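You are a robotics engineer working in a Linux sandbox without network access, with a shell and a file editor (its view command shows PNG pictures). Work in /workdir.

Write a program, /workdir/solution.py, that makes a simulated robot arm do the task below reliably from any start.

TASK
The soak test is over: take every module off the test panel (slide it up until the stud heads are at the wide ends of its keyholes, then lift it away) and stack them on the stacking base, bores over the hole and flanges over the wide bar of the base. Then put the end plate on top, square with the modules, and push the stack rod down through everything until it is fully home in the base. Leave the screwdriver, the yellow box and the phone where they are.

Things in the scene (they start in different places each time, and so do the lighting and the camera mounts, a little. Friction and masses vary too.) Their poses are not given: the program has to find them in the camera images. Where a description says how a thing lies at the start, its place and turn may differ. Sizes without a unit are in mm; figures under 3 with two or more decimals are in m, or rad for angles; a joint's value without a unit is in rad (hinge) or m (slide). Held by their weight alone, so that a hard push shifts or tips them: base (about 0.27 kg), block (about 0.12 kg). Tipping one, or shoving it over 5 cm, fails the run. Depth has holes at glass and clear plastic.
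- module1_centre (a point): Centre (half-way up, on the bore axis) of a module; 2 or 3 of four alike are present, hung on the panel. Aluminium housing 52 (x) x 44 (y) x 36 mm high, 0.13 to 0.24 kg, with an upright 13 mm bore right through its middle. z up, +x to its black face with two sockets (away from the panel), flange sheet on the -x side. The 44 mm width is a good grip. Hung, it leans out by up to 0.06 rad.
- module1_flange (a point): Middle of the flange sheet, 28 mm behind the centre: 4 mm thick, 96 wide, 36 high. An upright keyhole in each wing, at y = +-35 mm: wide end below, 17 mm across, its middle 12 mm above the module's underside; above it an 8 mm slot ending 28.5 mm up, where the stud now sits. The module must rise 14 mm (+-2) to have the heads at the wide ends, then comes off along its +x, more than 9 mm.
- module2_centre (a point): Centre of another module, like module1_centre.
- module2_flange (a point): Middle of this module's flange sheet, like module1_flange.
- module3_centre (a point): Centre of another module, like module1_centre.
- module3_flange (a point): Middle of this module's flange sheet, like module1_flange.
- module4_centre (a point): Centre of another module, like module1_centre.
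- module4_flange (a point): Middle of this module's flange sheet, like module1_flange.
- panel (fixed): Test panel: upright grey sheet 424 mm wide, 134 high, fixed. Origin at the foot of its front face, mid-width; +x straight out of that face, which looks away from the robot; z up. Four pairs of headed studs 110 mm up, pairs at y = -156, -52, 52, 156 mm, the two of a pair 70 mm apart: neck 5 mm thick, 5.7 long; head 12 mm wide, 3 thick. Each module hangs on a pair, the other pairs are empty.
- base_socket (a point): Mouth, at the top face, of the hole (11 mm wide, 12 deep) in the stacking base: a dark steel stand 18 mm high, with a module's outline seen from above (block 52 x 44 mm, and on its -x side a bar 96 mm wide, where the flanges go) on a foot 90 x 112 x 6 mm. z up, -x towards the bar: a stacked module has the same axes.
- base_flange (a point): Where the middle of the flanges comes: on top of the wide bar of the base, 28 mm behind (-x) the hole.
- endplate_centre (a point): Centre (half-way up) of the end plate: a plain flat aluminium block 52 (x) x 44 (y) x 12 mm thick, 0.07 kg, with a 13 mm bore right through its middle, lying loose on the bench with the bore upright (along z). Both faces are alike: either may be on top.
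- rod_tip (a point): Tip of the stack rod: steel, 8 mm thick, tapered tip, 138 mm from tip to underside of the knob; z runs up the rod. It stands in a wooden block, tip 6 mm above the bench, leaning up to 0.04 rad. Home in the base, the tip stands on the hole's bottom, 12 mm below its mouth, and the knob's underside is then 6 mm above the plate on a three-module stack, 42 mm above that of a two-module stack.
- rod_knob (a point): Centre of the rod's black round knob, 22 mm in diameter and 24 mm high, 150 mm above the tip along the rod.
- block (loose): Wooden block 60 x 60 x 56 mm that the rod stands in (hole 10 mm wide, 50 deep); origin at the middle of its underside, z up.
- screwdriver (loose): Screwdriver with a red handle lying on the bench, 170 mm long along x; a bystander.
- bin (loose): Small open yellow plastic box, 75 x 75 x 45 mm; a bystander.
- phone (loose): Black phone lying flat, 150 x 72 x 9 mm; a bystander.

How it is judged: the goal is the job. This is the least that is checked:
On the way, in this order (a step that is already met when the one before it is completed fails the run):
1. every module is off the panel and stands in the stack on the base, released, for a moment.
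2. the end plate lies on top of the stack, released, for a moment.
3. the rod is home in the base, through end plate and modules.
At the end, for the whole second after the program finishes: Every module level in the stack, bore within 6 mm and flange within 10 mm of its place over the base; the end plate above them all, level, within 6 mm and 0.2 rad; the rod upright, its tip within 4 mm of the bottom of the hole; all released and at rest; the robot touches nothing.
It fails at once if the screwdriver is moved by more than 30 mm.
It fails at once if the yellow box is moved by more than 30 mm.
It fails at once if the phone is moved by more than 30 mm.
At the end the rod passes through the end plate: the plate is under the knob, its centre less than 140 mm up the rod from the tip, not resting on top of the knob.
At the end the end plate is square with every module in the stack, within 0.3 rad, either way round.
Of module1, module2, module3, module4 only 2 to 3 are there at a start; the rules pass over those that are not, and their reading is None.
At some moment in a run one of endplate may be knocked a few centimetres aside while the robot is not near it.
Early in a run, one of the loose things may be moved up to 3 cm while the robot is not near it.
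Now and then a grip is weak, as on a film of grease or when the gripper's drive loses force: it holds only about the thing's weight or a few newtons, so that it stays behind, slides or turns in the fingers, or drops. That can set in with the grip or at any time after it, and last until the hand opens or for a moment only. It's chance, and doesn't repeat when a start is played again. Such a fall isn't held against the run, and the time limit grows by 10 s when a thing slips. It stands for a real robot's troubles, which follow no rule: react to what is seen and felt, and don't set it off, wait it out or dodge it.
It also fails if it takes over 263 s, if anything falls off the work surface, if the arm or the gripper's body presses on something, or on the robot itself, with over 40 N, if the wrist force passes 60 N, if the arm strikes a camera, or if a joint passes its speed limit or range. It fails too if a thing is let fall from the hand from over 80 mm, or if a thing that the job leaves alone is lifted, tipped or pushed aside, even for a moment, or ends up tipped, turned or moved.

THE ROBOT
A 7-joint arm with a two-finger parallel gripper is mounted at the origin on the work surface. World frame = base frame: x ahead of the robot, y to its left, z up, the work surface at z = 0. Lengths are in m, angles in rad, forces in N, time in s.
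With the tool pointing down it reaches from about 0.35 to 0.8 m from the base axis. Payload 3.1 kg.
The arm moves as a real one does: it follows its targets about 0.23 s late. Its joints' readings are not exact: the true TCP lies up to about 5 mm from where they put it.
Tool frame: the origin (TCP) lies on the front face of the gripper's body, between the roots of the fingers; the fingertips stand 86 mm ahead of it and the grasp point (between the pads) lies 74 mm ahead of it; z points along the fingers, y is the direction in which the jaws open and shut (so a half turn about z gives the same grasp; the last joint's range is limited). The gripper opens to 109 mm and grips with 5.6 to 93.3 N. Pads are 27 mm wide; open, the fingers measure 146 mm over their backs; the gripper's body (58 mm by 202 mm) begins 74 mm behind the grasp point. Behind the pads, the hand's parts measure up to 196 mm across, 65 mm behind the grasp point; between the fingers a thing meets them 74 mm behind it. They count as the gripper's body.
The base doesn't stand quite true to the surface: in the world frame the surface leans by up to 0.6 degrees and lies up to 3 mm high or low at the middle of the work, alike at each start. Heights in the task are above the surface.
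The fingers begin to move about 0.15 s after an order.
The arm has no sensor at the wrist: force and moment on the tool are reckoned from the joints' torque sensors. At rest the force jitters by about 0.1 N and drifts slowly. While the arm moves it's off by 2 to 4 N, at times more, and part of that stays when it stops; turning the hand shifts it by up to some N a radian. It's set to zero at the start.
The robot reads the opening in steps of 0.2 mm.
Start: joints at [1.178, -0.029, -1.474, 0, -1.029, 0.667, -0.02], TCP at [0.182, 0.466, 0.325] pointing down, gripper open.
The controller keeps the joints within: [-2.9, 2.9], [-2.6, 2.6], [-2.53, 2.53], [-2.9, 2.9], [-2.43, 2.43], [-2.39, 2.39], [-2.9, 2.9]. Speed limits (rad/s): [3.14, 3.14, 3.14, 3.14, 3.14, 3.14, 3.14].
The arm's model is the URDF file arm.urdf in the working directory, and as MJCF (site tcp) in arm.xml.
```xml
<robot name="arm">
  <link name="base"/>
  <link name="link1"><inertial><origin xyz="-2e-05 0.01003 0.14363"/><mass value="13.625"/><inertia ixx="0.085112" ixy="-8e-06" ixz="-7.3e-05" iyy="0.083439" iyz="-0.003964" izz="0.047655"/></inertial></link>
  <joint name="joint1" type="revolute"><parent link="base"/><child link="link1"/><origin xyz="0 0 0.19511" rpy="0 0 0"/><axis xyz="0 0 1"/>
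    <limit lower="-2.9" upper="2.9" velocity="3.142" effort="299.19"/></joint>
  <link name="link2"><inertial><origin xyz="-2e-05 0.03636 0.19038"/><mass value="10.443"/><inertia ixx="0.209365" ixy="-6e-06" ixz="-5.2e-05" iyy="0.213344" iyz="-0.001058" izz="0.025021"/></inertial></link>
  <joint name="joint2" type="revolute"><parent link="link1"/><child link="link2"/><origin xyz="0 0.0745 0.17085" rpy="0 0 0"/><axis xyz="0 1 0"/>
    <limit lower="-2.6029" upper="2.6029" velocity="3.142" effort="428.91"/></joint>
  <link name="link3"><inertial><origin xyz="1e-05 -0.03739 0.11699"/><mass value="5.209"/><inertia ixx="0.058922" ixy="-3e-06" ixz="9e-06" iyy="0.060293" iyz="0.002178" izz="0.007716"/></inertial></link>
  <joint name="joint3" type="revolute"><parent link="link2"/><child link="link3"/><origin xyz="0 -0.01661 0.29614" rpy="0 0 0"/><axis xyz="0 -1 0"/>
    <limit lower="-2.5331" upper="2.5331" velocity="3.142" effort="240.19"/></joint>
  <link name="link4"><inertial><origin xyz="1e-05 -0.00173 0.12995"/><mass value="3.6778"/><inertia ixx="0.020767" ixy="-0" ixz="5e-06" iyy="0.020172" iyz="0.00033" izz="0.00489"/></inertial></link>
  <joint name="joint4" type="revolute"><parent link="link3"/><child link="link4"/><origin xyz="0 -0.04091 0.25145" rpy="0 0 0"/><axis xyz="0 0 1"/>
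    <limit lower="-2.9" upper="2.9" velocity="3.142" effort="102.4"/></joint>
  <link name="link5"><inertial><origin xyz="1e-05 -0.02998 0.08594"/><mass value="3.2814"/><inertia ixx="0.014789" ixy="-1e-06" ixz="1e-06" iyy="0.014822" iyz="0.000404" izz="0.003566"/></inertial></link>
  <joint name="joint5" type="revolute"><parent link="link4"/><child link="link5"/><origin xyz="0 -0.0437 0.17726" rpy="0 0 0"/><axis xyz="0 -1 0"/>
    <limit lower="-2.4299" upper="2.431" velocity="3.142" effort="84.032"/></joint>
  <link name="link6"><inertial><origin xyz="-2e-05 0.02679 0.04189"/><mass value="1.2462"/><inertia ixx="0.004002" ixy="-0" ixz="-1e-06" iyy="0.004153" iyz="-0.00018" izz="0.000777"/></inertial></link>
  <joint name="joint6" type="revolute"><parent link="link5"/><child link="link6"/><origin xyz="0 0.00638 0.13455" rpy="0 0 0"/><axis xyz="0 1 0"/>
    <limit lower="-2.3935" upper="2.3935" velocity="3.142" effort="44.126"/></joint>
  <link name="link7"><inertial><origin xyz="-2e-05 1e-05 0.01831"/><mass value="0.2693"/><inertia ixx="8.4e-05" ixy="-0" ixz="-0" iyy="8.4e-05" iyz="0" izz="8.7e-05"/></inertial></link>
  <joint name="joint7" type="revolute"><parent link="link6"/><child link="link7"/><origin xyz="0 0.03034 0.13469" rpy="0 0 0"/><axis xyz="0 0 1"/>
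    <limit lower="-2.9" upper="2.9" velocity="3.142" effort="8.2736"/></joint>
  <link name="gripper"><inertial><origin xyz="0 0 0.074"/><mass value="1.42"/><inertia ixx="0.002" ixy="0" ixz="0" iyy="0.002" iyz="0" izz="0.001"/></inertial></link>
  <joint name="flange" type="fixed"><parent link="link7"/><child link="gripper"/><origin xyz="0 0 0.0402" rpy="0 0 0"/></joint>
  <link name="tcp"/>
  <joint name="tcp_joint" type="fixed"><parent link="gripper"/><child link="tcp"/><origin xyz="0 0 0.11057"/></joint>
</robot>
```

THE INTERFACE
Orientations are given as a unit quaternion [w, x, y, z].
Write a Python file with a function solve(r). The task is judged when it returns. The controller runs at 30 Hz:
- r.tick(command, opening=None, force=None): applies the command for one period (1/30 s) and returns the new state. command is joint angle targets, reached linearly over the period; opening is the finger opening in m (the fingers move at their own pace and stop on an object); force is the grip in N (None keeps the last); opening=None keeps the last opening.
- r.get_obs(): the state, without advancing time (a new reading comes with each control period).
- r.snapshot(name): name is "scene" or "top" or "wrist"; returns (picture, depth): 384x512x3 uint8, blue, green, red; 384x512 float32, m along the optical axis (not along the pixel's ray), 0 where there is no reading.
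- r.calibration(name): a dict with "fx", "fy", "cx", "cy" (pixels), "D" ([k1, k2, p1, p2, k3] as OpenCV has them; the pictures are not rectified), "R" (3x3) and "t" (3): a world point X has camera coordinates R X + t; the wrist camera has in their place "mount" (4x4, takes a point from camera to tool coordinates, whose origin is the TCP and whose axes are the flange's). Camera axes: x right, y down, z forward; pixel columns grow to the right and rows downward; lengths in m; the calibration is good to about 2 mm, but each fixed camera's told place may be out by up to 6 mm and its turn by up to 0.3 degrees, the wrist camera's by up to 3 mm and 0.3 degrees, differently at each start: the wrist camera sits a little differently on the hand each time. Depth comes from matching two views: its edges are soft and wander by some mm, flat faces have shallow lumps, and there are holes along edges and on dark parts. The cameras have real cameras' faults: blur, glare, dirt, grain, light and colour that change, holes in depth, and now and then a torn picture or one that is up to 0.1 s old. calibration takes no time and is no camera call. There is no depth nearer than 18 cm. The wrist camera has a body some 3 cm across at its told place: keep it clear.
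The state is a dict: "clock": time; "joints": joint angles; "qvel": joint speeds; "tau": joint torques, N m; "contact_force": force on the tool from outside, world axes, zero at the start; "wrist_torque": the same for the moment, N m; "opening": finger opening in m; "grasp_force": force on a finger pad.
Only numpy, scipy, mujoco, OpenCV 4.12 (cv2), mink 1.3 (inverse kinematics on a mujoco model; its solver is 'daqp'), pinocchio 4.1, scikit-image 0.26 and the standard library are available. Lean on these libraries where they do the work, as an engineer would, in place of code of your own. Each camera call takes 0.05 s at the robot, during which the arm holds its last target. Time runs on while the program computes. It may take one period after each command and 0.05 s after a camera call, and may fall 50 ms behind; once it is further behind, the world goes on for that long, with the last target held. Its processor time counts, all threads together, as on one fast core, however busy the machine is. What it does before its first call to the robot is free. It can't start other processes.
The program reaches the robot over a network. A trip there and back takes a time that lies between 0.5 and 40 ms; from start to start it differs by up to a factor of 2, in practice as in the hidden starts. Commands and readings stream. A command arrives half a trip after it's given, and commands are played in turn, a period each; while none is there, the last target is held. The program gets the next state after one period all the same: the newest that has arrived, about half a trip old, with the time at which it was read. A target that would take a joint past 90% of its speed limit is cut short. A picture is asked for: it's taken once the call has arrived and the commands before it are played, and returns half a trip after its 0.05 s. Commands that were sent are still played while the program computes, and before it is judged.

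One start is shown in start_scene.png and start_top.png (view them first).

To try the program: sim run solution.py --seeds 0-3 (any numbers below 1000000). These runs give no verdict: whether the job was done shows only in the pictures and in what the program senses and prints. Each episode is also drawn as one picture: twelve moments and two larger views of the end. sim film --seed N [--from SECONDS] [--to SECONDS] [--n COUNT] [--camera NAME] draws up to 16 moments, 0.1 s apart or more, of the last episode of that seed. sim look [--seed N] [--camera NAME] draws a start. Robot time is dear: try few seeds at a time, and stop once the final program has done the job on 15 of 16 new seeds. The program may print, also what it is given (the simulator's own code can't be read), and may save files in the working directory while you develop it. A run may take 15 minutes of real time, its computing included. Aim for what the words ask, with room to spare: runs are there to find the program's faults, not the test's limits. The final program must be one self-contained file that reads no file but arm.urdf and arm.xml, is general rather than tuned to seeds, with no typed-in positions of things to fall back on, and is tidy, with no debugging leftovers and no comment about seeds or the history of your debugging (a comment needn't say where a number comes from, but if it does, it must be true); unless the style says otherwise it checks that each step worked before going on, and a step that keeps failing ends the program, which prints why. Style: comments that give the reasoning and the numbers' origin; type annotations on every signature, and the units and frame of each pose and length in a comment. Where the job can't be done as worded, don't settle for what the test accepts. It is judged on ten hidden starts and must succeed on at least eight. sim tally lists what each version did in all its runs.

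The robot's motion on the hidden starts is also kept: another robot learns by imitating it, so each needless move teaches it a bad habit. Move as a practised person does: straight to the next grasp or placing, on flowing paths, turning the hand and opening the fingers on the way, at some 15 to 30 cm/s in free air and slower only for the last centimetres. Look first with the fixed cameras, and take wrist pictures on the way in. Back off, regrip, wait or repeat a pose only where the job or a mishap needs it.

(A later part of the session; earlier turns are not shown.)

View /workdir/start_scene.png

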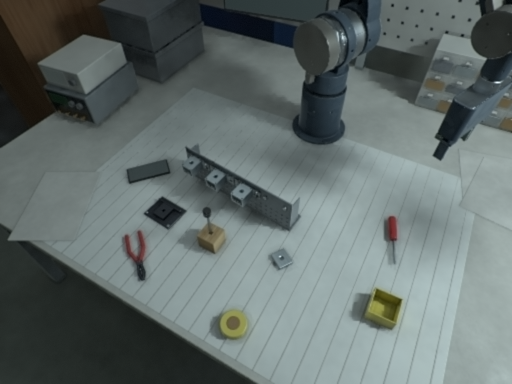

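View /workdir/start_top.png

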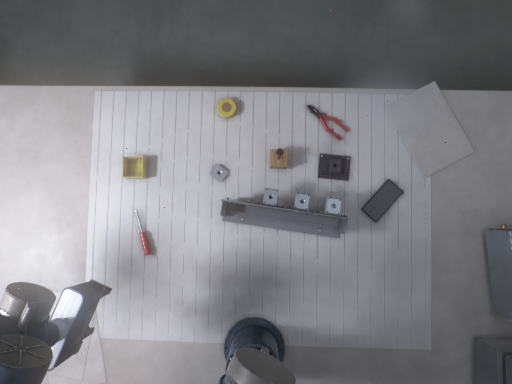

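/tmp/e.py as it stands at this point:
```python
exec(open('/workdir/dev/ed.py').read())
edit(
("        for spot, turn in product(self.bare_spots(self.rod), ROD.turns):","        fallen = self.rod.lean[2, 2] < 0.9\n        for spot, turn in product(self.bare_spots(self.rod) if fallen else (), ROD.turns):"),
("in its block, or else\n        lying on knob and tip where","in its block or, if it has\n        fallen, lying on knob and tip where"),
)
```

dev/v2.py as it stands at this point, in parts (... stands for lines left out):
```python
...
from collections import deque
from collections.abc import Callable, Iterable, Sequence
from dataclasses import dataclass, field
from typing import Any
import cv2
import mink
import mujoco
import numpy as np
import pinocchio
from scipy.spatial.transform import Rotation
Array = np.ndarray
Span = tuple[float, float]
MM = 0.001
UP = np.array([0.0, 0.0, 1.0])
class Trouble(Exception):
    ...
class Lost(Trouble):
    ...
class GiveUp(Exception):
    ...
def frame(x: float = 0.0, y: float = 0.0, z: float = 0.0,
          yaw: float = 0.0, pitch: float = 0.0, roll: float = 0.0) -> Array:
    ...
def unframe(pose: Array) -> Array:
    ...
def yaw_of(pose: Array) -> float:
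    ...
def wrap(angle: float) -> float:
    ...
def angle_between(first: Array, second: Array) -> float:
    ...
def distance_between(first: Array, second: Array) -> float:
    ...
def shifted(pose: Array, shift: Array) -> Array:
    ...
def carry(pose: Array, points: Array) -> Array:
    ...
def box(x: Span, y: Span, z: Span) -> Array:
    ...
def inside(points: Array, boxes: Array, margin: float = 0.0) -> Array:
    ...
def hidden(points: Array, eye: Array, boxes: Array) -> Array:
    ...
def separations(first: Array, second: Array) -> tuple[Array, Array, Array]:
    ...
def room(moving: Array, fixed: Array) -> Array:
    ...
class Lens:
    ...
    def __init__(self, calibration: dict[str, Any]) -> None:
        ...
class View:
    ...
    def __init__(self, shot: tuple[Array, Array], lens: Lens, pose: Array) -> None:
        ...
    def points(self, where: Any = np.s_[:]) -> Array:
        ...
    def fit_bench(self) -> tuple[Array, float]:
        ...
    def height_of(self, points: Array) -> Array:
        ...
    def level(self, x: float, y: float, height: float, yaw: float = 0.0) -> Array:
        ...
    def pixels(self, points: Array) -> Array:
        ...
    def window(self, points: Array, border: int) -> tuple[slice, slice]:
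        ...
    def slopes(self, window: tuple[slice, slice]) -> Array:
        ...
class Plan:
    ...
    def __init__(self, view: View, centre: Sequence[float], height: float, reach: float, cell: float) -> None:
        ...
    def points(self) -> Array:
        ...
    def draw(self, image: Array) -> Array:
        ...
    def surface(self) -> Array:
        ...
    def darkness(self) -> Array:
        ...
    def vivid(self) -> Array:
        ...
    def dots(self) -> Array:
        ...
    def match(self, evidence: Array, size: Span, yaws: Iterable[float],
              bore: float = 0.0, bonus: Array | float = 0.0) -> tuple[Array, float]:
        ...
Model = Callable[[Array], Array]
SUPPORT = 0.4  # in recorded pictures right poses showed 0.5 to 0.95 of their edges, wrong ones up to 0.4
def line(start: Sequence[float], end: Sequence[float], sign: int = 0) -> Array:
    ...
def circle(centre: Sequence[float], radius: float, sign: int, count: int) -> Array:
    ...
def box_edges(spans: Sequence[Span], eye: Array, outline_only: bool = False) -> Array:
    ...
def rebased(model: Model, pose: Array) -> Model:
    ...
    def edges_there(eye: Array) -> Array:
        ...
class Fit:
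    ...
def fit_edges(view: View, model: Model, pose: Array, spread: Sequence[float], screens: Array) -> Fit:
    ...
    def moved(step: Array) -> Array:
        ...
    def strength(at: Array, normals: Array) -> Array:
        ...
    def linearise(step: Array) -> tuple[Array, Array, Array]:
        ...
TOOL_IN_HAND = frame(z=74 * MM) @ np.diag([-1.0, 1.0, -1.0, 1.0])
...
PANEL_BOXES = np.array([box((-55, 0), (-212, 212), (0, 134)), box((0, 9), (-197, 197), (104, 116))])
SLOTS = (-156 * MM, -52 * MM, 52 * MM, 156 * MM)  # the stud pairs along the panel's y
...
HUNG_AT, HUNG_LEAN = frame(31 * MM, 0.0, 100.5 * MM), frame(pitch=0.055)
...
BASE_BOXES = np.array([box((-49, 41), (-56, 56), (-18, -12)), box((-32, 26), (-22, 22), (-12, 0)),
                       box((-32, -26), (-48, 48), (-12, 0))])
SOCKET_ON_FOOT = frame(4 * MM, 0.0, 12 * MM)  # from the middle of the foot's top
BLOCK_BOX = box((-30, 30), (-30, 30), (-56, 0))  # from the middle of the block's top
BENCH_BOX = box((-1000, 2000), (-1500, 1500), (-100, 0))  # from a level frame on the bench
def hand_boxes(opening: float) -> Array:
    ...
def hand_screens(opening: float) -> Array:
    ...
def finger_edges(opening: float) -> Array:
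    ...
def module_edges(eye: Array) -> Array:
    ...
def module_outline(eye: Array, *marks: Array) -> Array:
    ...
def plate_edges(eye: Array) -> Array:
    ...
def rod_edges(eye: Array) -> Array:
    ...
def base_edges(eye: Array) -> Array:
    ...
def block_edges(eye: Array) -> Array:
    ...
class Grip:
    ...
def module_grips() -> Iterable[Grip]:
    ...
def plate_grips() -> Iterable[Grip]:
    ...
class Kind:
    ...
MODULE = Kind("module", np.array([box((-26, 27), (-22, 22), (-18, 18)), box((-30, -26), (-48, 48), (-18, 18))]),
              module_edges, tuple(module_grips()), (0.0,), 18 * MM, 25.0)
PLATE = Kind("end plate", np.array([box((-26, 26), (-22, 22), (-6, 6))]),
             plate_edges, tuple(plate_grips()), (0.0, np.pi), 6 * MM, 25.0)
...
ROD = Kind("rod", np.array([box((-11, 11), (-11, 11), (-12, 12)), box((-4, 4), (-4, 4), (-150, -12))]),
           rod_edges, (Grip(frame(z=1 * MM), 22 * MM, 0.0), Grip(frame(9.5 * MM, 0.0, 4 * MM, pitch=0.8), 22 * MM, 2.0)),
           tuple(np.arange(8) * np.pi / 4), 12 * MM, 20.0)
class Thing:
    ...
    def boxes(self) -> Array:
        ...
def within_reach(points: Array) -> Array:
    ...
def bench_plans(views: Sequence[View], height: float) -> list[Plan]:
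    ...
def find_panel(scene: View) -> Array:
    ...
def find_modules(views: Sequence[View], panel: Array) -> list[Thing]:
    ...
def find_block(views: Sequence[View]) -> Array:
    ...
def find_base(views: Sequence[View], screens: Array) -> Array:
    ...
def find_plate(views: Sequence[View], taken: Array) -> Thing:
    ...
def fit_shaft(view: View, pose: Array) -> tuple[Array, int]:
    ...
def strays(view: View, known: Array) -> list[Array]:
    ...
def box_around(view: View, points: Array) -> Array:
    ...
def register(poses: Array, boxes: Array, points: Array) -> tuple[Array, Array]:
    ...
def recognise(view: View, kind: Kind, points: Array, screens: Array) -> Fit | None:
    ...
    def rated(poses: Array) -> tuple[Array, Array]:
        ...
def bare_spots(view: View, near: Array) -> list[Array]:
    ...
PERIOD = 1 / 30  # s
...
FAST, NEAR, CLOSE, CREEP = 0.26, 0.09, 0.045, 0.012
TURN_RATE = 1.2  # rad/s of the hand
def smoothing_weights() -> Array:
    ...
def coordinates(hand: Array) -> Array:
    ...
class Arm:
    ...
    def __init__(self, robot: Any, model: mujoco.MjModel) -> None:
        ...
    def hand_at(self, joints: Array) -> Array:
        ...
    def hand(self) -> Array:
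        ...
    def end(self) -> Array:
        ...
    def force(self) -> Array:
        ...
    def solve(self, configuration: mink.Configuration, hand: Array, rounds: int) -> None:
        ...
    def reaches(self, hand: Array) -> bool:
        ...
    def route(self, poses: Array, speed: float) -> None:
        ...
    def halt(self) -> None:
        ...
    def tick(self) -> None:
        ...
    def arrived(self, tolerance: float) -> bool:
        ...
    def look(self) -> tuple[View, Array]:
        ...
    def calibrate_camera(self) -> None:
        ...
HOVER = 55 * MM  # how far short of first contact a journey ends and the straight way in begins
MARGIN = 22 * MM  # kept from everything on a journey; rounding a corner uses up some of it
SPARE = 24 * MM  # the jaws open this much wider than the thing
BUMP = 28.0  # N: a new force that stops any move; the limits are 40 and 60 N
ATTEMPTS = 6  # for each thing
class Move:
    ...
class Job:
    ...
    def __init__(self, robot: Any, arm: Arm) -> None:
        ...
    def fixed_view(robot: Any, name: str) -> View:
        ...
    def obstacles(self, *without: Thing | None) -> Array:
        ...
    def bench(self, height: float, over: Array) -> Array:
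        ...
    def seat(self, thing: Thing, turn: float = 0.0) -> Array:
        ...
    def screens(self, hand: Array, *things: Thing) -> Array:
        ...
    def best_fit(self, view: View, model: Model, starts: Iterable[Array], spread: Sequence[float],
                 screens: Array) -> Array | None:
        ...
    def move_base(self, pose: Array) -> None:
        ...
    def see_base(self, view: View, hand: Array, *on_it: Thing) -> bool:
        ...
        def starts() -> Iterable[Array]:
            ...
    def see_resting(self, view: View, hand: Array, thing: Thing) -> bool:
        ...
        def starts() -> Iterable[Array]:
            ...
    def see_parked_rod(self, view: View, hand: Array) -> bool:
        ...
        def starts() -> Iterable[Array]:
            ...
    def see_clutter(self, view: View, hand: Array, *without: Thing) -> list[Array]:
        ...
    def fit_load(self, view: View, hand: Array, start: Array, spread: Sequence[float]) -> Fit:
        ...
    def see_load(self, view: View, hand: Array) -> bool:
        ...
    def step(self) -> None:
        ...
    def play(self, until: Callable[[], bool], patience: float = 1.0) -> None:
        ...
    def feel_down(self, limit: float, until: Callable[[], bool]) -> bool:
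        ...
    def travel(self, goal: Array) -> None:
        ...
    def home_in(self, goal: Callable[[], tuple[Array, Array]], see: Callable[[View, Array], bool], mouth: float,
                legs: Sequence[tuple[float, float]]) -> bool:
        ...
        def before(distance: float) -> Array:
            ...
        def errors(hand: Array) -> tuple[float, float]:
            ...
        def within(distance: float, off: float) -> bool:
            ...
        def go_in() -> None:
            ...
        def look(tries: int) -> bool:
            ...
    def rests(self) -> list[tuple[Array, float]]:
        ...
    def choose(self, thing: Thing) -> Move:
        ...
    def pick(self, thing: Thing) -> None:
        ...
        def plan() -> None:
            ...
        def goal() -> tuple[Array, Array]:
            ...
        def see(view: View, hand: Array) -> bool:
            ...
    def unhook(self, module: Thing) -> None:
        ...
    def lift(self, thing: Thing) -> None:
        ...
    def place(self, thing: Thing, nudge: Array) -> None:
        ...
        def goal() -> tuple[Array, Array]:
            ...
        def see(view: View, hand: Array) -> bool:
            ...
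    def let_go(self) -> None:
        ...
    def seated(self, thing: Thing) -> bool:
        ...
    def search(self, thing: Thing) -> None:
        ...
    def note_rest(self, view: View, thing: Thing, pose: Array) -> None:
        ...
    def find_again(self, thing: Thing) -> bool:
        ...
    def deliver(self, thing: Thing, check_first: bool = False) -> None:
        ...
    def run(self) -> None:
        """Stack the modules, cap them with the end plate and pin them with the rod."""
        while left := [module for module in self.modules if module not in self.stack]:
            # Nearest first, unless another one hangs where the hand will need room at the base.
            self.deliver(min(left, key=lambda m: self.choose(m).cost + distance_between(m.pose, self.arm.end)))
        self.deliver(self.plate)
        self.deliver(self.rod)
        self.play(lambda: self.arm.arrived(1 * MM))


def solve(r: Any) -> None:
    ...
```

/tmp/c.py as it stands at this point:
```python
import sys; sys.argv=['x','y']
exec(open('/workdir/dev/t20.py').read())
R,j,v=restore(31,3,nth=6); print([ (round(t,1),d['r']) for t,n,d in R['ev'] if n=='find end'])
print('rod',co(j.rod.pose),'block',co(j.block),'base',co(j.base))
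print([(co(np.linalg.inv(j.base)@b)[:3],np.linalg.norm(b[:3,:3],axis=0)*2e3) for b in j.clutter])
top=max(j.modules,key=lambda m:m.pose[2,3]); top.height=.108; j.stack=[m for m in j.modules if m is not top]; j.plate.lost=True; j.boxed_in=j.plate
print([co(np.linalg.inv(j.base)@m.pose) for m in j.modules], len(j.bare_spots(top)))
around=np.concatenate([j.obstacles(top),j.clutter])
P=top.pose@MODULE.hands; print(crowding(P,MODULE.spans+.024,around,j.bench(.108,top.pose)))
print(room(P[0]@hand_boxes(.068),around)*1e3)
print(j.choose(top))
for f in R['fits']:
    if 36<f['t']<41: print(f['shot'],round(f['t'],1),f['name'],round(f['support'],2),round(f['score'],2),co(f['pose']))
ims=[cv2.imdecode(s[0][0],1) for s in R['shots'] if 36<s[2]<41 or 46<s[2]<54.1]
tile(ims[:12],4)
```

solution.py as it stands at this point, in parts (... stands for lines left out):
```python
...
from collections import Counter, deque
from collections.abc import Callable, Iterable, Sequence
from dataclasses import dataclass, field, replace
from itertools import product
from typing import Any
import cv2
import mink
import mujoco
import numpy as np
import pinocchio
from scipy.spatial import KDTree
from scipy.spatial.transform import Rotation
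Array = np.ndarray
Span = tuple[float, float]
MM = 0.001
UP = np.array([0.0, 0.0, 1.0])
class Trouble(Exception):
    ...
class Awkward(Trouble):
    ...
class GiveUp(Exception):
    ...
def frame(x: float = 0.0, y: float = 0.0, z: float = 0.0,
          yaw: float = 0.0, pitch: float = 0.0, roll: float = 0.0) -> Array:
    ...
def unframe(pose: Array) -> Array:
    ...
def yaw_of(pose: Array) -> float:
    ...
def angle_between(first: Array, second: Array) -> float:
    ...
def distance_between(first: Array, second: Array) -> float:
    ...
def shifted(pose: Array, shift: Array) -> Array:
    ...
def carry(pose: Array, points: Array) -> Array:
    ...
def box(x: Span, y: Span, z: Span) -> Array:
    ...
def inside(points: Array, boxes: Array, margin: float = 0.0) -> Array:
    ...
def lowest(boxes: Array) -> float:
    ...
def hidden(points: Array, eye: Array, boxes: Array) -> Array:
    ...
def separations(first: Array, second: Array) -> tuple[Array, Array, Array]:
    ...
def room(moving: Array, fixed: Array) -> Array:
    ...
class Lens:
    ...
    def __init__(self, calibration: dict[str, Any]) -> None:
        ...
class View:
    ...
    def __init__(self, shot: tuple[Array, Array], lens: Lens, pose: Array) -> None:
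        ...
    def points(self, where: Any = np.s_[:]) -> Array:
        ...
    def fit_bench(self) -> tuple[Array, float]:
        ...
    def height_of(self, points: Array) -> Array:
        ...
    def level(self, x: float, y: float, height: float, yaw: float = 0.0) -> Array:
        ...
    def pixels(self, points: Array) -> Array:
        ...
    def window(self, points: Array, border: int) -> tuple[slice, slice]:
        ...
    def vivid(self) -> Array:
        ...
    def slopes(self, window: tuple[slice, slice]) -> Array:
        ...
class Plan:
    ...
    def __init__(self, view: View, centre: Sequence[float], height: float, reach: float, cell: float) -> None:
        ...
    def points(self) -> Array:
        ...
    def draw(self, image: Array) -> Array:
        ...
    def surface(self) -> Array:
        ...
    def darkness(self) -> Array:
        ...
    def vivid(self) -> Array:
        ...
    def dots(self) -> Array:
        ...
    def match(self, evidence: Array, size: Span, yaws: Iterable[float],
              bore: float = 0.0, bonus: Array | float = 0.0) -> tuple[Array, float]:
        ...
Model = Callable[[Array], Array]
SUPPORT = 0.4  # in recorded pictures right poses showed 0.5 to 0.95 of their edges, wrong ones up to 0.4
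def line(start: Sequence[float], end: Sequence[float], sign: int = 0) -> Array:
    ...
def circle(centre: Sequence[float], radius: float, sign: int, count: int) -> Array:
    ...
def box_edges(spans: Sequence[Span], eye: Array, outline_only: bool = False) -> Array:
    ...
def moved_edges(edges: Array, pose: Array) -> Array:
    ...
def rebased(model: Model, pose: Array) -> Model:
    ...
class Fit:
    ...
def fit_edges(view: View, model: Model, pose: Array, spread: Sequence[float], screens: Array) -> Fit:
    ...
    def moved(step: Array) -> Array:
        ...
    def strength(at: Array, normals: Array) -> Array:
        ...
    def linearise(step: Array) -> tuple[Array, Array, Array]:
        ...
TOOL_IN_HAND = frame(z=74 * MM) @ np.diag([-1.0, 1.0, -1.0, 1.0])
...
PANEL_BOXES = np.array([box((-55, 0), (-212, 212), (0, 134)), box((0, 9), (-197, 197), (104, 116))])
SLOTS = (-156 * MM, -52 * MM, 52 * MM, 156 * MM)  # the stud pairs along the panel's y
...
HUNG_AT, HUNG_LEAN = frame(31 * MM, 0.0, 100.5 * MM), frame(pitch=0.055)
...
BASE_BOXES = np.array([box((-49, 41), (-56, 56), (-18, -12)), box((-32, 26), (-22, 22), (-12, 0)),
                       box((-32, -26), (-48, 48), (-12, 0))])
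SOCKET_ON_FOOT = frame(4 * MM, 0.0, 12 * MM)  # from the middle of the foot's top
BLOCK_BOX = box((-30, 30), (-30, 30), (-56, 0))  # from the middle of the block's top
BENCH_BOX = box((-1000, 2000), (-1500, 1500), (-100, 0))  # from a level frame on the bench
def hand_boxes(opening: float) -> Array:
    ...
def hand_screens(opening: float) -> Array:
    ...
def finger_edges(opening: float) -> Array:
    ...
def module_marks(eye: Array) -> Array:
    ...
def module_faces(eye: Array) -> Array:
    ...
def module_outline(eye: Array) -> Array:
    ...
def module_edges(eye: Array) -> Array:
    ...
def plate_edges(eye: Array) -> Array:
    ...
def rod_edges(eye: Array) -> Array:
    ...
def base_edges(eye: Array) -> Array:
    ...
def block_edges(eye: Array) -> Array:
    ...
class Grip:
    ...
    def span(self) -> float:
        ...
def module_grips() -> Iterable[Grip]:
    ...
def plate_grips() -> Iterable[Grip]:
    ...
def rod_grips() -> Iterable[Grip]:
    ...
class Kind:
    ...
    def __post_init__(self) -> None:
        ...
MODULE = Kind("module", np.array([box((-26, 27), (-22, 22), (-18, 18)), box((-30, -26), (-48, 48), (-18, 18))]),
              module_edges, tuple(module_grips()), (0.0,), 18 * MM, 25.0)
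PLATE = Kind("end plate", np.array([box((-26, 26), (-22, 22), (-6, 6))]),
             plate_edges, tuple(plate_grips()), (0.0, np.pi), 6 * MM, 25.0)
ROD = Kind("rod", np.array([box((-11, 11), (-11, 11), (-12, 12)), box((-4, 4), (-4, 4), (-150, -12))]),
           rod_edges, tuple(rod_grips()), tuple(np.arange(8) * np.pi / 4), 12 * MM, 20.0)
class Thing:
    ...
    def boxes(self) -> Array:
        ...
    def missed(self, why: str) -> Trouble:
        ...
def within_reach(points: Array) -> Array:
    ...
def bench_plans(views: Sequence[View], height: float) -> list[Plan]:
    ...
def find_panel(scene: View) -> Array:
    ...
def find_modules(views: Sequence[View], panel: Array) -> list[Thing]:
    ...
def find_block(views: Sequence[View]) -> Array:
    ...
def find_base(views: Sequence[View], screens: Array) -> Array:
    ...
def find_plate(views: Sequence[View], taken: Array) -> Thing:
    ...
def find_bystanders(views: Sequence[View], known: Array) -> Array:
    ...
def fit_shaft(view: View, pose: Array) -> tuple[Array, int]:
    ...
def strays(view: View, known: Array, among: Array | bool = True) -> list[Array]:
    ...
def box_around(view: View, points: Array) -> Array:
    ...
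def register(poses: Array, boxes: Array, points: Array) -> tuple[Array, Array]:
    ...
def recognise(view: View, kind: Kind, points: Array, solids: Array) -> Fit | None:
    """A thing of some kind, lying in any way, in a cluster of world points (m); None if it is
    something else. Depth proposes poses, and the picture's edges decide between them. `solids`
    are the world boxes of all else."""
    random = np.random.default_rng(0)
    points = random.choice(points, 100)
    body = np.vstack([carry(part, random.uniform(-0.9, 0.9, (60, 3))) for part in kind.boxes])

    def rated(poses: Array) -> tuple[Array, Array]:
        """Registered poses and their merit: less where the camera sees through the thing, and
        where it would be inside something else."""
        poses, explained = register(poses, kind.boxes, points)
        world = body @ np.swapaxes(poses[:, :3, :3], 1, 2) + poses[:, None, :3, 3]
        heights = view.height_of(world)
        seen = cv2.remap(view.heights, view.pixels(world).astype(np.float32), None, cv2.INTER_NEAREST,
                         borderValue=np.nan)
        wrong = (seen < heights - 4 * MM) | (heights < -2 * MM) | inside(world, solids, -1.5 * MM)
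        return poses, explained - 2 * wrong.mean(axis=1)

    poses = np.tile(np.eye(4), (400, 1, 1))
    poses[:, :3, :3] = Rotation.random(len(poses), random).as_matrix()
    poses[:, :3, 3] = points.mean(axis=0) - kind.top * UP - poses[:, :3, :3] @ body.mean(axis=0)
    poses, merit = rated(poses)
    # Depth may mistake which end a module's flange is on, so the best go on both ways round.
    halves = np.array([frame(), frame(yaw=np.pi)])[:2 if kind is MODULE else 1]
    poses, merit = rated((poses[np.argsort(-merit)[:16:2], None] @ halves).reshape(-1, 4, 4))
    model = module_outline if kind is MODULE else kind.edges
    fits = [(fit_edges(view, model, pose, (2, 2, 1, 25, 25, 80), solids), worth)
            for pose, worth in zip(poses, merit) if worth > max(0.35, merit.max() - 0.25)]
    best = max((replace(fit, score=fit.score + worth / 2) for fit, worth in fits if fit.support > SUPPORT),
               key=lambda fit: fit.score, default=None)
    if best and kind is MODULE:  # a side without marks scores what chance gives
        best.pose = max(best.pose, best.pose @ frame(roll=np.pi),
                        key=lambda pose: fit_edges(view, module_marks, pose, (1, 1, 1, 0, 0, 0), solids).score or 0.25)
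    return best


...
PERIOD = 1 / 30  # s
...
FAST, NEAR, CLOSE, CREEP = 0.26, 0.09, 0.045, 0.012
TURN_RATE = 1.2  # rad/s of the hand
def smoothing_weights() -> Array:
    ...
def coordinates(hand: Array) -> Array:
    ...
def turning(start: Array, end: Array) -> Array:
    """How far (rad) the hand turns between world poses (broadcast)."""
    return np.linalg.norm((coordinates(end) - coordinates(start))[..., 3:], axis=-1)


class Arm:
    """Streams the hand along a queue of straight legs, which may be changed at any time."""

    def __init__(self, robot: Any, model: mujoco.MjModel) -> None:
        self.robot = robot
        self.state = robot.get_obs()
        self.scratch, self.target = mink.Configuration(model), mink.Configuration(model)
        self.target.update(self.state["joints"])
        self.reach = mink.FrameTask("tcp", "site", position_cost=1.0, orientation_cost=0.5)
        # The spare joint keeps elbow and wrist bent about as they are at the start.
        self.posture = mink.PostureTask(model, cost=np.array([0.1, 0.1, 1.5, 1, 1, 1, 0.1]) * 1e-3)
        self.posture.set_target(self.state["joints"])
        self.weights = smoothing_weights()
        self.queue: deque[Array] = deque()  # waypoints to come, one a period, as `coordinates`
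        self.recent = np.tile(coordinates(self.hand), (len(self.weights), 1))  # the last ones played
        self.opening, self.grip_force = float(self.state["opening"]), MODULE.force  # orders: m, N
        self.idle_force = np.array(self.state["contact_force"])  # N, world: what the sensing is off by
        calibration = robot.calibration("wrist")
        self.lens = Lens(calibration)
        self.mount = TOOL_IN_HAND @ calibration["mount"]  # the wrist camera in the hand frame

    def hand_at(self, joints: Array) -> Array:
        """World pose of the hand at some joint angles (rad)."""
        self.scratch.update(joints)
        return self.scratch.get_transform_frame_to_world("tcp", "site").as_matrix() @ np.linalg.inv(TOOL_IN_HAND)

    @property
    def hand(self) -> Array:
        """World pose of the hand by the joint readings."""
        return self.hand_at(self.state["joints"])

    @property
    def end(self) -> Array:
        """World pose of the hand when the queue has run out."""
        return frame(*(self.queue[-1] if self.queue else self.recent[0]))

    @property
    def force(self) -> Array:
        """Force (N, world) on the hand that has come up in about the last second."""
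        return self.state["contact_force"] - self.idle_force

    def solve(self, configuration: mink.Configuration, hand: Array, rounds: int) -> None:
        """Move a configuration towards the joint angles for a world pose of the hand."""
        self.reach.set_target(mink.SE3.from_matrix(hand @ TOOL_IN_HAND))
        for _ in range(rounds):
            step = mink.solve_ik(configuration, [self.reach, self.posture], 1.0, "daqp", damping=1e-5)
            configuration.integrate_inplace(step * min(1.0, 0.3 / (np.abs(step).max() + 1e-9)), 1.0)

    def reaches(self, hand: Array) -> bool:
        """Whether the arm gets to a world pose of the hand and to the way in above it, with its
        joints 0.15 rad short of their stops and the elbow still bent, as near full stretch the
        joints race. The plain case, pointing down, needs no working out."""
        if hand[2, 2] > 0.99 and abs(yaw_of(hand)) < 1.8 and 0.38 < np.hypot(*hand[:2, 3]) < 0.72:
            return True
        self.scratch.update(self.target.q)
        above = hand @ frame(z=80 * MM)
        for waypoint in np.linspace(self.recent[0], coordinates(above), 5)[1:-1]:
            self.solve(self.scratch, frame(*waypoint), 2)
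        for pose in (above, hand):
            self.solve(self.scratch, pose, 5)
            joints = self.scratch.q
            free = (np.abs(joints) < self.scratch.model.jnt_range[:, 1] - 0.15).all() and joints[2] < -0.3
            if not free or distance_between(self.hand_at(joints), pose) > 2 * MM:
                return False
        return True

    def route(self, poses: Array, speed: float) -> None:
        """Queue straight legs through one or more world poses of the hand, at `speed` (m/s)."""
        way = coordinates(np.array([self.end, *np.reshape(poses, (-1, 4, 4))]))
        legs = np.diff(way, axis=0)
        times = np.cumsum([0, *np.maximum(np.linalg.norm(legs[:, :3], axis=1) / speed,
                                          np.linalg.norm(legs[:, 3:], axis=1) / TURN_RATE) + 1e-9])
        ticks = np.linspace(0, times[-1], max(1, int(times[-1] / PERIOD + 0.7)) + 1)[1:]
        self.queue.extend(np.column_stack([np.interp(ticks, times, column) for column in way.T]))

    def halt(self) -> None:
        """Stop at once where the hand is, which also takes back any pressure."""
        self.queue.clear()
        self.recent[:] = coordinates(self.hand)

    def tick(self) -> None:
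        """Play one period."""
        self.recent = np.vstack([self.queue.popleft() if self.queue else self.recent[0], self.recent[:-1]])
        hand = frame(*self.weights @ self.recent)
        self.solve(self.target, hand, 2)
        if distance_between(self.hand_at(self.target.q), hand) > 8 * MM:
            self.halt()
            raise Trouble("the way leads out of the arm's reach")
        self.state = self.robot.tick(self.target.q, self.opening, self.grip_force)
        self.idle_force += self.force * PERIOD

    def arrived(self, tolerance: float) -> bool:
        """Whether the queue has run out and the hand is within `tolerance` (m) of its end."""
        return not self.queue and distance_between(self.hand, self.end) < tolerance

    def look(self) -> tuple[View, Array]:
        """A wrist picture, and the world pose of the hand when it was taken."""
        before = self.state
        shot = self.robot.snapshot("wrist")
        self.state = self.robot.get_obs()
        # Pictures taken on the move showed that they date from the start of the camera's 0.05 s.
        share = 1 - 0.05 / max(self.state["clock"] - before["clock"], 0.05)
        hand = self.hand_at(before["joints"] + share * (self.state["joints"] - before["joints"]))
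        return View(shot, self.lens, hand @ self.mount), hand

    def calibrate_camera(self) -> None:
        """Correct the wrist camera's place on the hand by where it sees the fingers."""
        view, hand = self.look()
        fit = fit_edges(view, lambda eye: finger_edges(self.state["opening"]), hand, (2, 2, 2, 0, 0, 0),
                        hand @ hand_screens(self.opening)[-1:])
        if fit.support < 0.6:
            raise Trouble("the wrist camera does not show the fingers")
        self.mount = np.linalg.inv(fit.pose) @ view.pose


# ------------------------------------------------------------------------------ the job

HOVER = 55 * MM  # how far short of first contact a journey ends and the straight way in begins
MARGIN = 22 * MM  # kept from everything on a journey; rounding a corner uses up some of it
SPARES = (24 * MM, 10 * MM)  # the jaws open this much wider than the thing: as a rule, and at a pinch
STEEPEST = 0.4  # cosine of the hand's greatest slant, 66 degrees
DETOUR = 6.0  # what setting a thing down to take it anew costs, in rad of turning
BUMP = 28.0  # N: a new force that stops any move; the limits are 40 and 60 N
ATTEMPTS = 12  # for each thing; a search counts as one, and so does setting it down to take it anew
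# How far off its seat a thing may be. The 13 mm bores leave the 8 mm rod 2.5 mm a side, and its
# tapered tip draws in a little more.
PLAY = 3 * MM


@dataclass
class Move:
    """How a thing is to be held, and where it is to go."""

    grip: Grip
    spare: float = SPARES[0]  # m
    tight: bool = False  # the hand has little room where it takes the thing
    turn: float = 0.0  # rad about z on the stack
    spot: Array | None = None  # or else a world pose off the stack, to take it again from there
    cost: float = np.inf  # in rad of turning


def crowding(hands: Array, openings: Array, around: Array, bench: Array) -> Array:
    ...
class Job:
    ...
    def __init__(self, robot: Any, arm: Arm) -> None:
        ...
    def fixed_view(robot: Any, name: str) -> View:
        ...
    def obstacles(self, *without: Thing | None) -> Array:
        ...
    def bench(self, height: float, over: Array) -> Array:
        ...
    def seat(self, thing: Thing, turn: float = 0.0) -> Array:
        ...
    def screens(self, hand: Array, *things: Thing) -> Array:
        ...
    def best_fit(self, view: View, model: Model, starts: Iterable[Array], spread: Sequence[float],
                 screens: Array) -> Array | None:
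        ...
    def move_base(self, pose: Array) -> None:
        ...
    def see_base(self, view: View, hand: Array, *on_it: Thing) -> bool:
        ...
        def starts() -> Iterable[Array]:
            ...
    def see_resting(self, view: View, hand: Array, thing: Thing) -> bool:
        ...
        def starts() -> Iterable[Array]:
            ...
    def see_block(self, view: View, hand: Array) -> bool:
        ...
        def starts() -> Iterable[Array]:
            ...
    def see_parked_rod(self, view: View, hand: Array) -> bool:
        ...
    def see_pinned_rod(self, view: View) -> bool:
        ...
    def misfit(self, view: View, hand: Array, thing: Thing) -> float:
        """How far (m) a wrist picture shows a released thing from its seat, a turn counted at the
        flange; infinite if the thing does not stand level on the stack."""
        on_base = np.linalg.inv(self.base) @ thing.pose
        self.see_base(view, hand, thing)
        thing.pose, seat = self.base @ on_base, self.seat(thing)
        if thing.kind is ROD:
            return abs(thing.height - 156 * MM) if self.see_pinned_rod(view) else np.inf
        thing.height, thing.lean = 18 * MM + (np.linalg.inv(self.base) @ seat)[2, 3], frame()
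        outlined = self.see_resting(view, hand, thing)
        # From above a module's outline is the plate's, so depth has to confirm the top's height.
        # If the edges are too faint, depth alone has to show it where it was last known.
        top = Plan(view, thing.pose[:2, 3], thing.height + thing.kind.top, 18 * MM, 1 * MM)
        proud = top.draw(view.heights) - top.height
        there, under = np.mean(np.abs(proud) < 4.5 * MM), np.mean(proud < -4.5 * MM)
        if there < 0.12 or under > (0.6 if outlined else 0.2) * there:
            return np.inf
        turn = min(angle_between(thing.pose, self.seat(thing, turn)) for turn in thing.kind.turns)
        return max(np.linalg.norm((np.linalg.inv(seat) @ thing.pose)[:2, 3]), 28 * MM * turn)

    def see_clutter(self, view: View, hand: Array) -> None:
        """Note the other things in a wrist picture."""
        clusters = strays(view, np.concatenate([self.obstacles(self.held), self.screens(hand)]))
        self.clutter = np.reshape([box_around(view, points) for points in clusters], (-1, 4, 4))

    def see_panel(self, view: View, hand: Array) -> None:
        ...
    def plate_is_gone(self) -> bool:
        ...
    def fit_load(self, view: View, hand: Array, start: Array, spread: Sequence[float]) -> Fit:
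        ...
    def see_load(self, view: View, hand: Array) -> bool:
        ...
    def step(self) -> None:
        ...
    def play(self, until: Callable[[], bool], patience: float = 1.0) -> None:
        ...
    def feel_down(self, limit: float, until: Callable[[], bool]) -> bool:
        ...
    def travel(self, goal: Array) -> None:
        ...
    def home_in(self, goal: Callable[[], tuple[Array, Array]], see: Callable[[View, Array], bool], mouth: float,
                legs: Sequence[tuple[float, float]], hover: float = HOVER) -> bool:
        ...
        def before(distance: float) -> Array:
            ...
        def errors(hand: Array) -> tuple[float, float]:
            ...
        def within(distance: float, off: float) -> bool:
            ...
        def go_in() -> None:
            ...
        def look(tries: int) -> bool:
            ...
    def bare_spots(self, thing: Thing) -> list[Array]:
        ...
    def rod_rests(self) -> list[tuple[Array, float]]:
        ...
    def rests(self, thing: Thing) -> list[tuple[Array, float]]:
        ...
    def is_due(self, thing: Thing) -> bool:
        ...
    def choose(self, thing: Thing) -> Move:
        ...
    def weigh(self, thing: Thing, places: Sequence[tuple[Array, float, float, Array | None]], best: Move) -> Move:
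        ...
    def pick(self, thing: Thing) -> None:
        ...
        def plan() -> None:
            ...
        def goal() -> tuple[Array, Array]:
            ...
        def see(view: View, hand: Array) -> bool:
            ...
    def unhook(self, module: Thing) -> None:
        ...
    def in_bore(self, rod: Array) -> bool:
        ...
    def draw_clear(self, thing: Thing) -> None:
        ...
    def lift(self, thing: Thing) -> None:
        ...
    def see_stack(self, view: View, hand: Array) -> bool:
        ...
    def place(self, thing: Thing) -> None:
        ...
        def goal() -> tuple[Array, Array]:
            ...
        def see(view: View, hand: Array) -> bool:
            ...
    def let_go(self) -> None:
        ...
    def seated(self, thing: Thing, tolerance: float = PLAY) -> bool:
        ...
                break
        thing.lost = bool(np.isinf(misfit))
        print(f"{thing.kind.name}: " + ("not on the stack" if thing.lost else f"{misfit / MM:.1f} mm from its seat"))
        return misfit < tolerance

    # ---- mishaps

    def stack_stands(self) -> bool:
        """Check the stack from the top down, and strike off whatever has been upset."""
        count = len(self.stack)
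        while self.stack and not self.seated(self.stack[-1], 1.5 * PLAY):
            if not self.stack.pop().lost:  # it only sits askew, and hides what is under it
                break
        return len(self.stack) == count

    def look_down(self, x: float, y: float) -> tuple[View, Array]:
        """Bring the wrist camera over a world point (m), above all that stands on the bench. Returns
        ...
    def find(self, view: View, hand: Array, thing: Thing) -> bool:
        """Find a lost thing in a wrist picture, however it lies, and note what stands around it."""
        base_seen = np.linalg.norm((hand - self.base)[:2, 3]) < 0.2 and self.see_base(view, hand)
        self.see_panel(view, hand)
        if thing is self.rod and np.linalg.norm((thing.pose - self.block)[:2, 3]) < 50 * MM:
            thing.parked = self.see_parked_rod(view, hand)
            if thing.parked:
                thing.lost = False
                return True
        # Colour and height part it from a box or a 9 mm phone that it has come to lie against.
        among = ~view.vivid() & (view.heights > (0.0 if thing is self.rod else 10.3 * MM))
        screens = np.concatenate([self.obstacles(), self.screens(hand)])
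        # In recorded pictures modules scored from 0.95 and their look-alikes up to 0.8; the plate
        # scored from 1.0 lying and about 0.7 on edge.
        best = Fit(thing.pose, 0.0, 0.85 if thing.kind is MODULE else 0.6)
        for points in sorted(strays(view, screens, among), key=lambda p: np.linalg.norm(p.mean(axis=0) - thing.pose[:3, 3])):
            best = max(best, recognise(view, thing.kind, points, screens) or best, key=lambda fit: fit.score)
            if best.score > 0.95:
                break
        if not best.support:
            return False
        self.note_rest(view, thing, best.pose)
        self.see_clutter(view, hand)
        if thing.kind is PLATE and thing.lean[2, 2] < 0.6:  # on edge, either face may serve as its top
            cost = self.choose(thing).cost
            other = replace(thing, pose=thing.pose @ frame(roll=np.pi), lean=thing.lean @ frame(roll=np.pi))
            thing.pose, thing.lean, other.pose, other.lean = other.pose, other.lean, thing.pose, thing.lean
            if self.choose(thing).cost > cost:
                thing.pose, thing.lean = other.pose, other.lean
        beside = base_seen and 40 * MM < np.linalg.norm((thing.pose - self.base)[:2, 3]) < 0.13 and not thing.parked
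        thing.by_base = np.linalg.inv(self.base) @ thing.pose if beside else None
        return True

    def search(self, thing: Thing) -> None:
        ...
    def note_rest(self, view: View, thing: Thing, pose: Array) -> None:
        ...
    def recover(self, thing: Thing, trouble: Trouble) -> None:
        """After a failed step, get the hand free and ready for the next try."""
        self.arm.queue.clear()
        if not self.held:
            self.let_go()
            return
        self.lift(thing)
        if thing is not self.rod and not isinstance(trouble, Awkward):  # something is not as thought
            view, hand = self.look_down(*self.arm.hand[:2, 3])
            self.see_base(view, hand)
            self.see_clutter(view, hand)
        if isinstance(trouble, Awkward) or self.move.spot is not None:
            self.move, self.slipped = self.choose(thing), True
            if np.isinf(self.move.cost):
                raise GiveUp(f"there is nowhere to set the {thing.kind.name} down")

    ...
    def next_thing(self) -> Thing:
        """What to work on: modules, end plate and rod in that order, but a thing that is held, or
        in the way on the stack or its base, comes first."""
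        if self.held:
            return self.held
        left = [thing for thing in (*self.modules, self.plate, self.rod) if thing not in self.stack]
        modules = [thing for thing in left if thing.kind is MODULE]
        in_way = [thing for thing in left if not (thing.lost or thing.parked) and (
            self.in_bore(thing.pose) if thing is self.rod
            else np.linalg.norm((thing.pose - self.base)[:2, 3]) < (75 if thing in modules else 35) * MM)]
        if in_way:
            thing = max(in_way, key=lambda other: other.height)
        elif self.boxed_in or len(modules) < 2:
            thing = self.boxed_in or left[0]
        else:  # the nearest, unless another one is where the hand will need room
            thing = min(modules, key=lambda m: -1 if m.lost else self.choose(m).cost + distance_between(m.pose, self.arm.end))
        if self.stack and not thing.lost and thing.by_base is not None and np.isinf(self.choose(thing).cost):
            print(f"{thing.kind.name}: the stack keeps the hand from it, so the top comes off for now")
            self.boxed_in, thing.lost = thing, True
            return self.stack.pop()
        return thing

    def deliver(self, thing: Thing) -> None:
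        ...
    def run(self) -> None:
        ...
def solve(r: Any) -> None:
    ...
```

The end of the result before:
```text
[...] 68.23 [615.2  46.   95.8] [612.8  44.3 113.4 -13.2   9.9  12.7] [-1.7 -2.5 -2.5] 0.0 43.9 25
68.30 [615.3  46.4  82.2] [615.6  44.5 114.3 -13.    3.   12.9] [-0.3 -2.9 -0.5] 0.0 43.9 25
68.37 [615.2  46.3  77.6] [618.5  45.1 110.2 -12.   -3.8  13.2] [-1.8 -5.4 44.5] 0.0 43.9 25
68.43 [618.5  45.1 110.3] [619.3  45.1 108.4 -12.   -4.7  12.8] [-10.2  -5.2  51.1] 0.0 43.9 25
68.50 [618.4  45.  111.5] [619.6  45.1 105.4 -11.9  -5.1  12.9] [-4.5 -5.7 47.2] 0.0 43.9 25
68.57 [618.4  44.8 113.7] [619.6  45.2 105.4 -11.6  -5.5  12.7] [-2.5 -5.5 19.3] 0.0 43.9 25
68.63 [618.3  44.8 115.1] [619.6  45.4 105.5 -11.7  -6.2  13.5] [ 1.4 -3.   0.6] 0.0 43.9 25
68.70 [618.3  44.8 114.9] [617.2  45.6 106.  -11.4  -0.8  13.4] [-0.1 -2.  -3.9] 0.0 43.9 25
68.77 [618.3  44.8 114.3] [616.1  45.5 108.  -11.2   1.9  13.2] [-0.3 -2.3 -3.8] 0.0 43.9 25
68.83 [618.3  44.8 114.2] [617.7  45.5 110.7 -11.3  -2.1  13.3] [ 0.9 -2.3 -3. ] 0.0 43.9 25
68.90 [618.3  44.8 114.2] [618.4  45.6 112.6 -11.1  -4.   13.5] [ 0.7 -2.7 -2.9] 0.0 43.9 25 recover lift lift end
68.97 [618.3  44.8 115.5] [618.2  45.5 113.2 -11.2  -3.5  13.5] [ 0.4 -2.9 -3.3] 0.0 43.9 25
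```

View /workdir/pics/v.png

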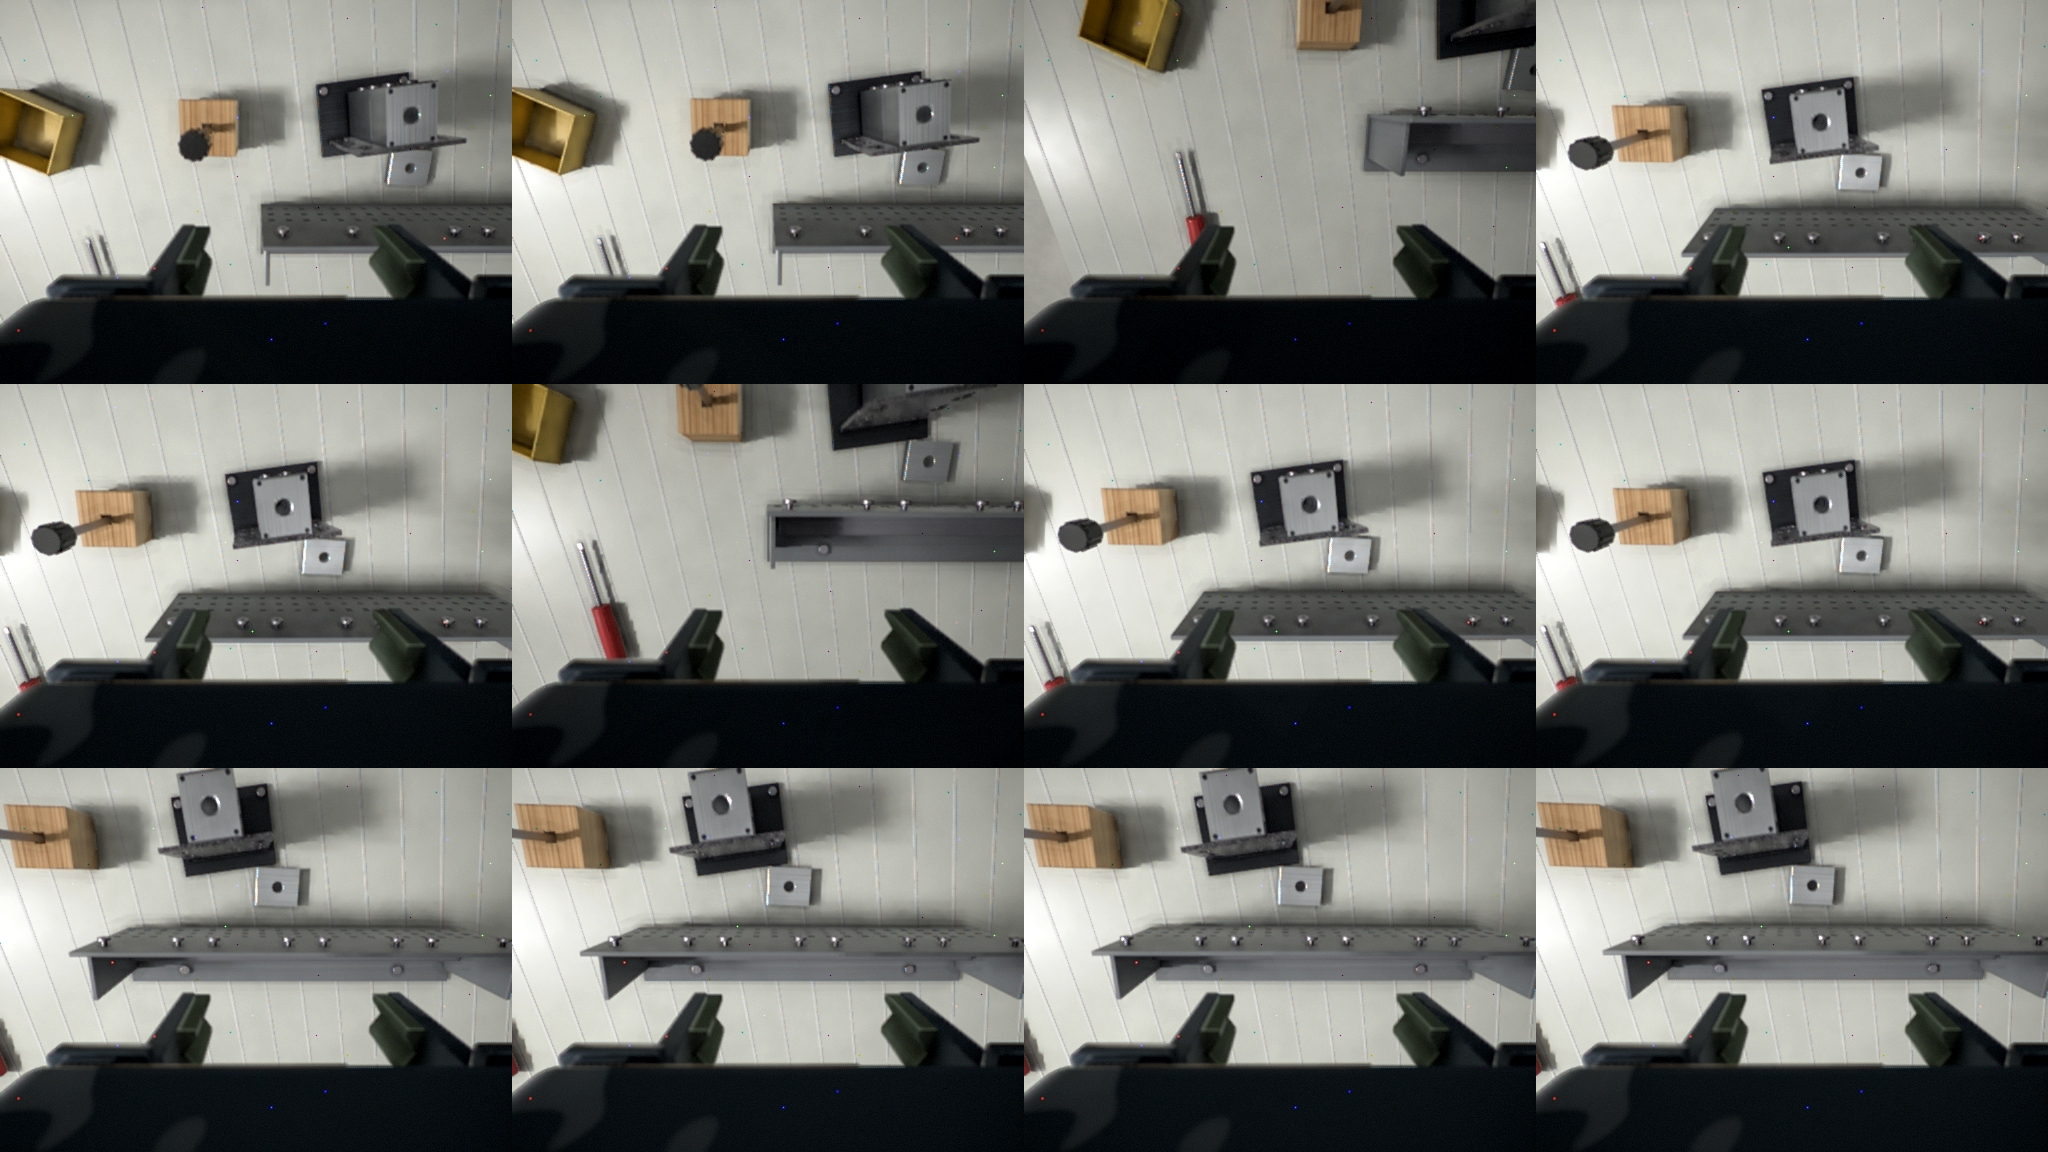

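```bash
cd /workdir && cat > /tmp/e.py <<'EOF'
exec(open('/workdir/dev/ed.py').read())
edit(
("""        turn = min(angle_between(thing.pose, self.seat(thing, turn)) for turn in thing.kind.turns)
""","""        thing.pose = shifted(thing.pose, (seat - thing.pose)[2, 3] * UP)
        turn = min(angle_between(thing.pose, self.seat(thing, turn)) for turn in thing.kind.turns)
"""),
("""        self.clutter = np.reshape([box_around(view, points) for points in clusters], (-1, 4, 4))
""","""        boxes = np.reshape([box_around(view, points) for points in clusters], (-1, 4, 4))
        # Seen aslant, the stack's depth smears; that makes boxes that stand within it.
        column = self.base @ box((-36, 30), (-40, 40), (-18, 36 * len(self.stack) - 18))
        self.clutter = boxes[~inside(boxes[:, :3, 3], column[None])]
"""),
("""        if thing is self.rod and np.linalg.norm((thing.pose - self.block)[:2, 3]) < 50 * MM:""",
"""        if thing is self.rod and np.linalg.norm((view.pose - self.block)[:2, 3]) < 0.12:"""),
("""    if best and kind is MODULE:  # a side""","""    if best and view.vivid()[view.window(best.pose[None, :3, 3], 4)].sum() > 20:
        return None  # in shape the screwdriver passes for the rod, but its handle is red
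    if best and kind is MODULE:  # a side"""),
("""    def stack_stands(self) -> bool:
        \"\"\"Check the stack from the top down, and strike off whatever has been upset.\"\"\"
        count = len(self.stack)
        while self.stack and not self.seated(self.stack[-1], 1.5 * PLAY):
""","""    def is_covered(self, thing: Thing) -> bool:
        \"\"\"Whether wrist depth finds something lying over a thing's seat on the stack.\"\"\"
        x, y, z = carry(np.linalg.inv(self.seat(thing)), self.arm.look()[0].points()).T
        over = z[(np.abs(np.hypot(x, y) - 17 * MM) < 4 * MM) & (z > -30 * MM)] > thing.kind.top + 6 * MM
        return over.sum() > 30 + 0.6 * len(over)

    def stack_stands(self) -> bool:
        \"\"\"Check the stack from the top down, and strike off whatever has been upset.\"\"\"
        count = len(self.stack)
        while self.stack and not self.seated(self.stack[-1], 1.5 * PLAY):
            if self.stack[-1].lost and self.is_covered(self.stack[-1]):
                self.stack[-1].pose, self.stack[-1].lost = self.seat(self.stack[-1]), False
                break
"""),
("""        if isinstance(trouble, Awkward) or self.move.spot is not None:
""","""        self.move.failures += thing is not self.rod  # a snagged rod is worth more tries
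        if isinstance(trouble, Awkward) or self.move.spot is not None or self.move.failures > 1:
"""),
("    cost: float = np.inf  # in rad of turning\n","    cost: float = np.inf  # in rad of turning\n    failures: int = 0  # how often it has been broken off with the thing in hand\n"),
("""but a thing that is held, or
        in the way on the stack or its base, comes first.\"\"\"""","""but a thing that is held,
        lost, or in the way on the stack or its base comes first.\"\"\""""),
("""        modules = [thing for thing in left if thing.kind is MODULE]
""","""        if lost := [thing for thing in left if thing.lost and thing is not self.boxed_in]:
            return lost[0]  # until it is found, the hand might run into it
        modules = [thing for thing in left if thing.kind is MODULE]
"""),
("key=lambda m: -1 if m.lost else self.choose(m).cost","key=lambda m: self.choose(m).cost"),
)
EOF
python3 /tmp/e.py; cat > /tmp/c.py <<'EOF'
import sys; sys.argv=['x','y']
exec(open('/workdir/dev/t20.py').read())
for k,seed,nths in ((31,3,(1,2,3)),(26,0,(0,1)),(28,0,(0,)),(29,0,(0,1))):
  for n in nths:
    R,j,v=restore(k,seed,nth=n); d=[e for e in R['ev'] if e[1]=='find end'][n][2]; j.arm.mount=d['mount']; j.step=lambda:None; j.arm.state['opening']=.1
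    j.stack=[*j.modules]; j.rod.lost=True; j.rod.parked=False; j.plate.lost=k==31
    if k!=31: j.stack.append(j.plate)
    _r=recognise
    def recognise(*a):
        f=_r(*a); print('   ',f and (round(f.score,2),co(f.pose)[:3])); return f
    print(k,n,'parked',j.see_parked_rod(v,d['hand']),j.find(v,d['hand'],j.rod),j.rod.parked); recognise=_r
    j.arm.look=lambda:(v,d['hand']); print('  covered',[bool(j.is_covered(m)) for m in j.stack])
EOF
python3 /tmp/c.py
```

```text
31 1 parked True True True
  covered [True, True, False]
31 2 parked True True True
  covered [True, True, False]
    None
    None
    None
31 3 parked False False False
  covered [False, False, False]
    (np.float64(1.21), array([553.46, -29.12,   8.34]))
rod: found 10 mm up, tilted by 1.51 rad
26 0 parked False True False
  covered [True, True, False]
    (np.float64(1.21), array([553.1 , -28.53,   8.31]))
rod: found 10 mm up, tilted by 1.54 rad
26 1 parked False True False
  covered [True, True, False]
    (np.float64(1.19), array([553.52, -16.51,   6.37]))
rod: found 8 mm up, tilted by 1.50 rad
28 0 parked False True False
  covered [True, True, False]
    (np.float64(1.17), array([553.87, -21.58,   8.3 ]))
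rod: found 10 mm up, tilted by 1.50 rad
29 0 parked False True False
  covered [True, True, False]
    (np.float64(1.2), array([638.4 ,  48.06,   7.88]))
rod: found 9 mm up, tilted by 1.50 rad
29 1 parked False True False
  covered [True, True, False]
```

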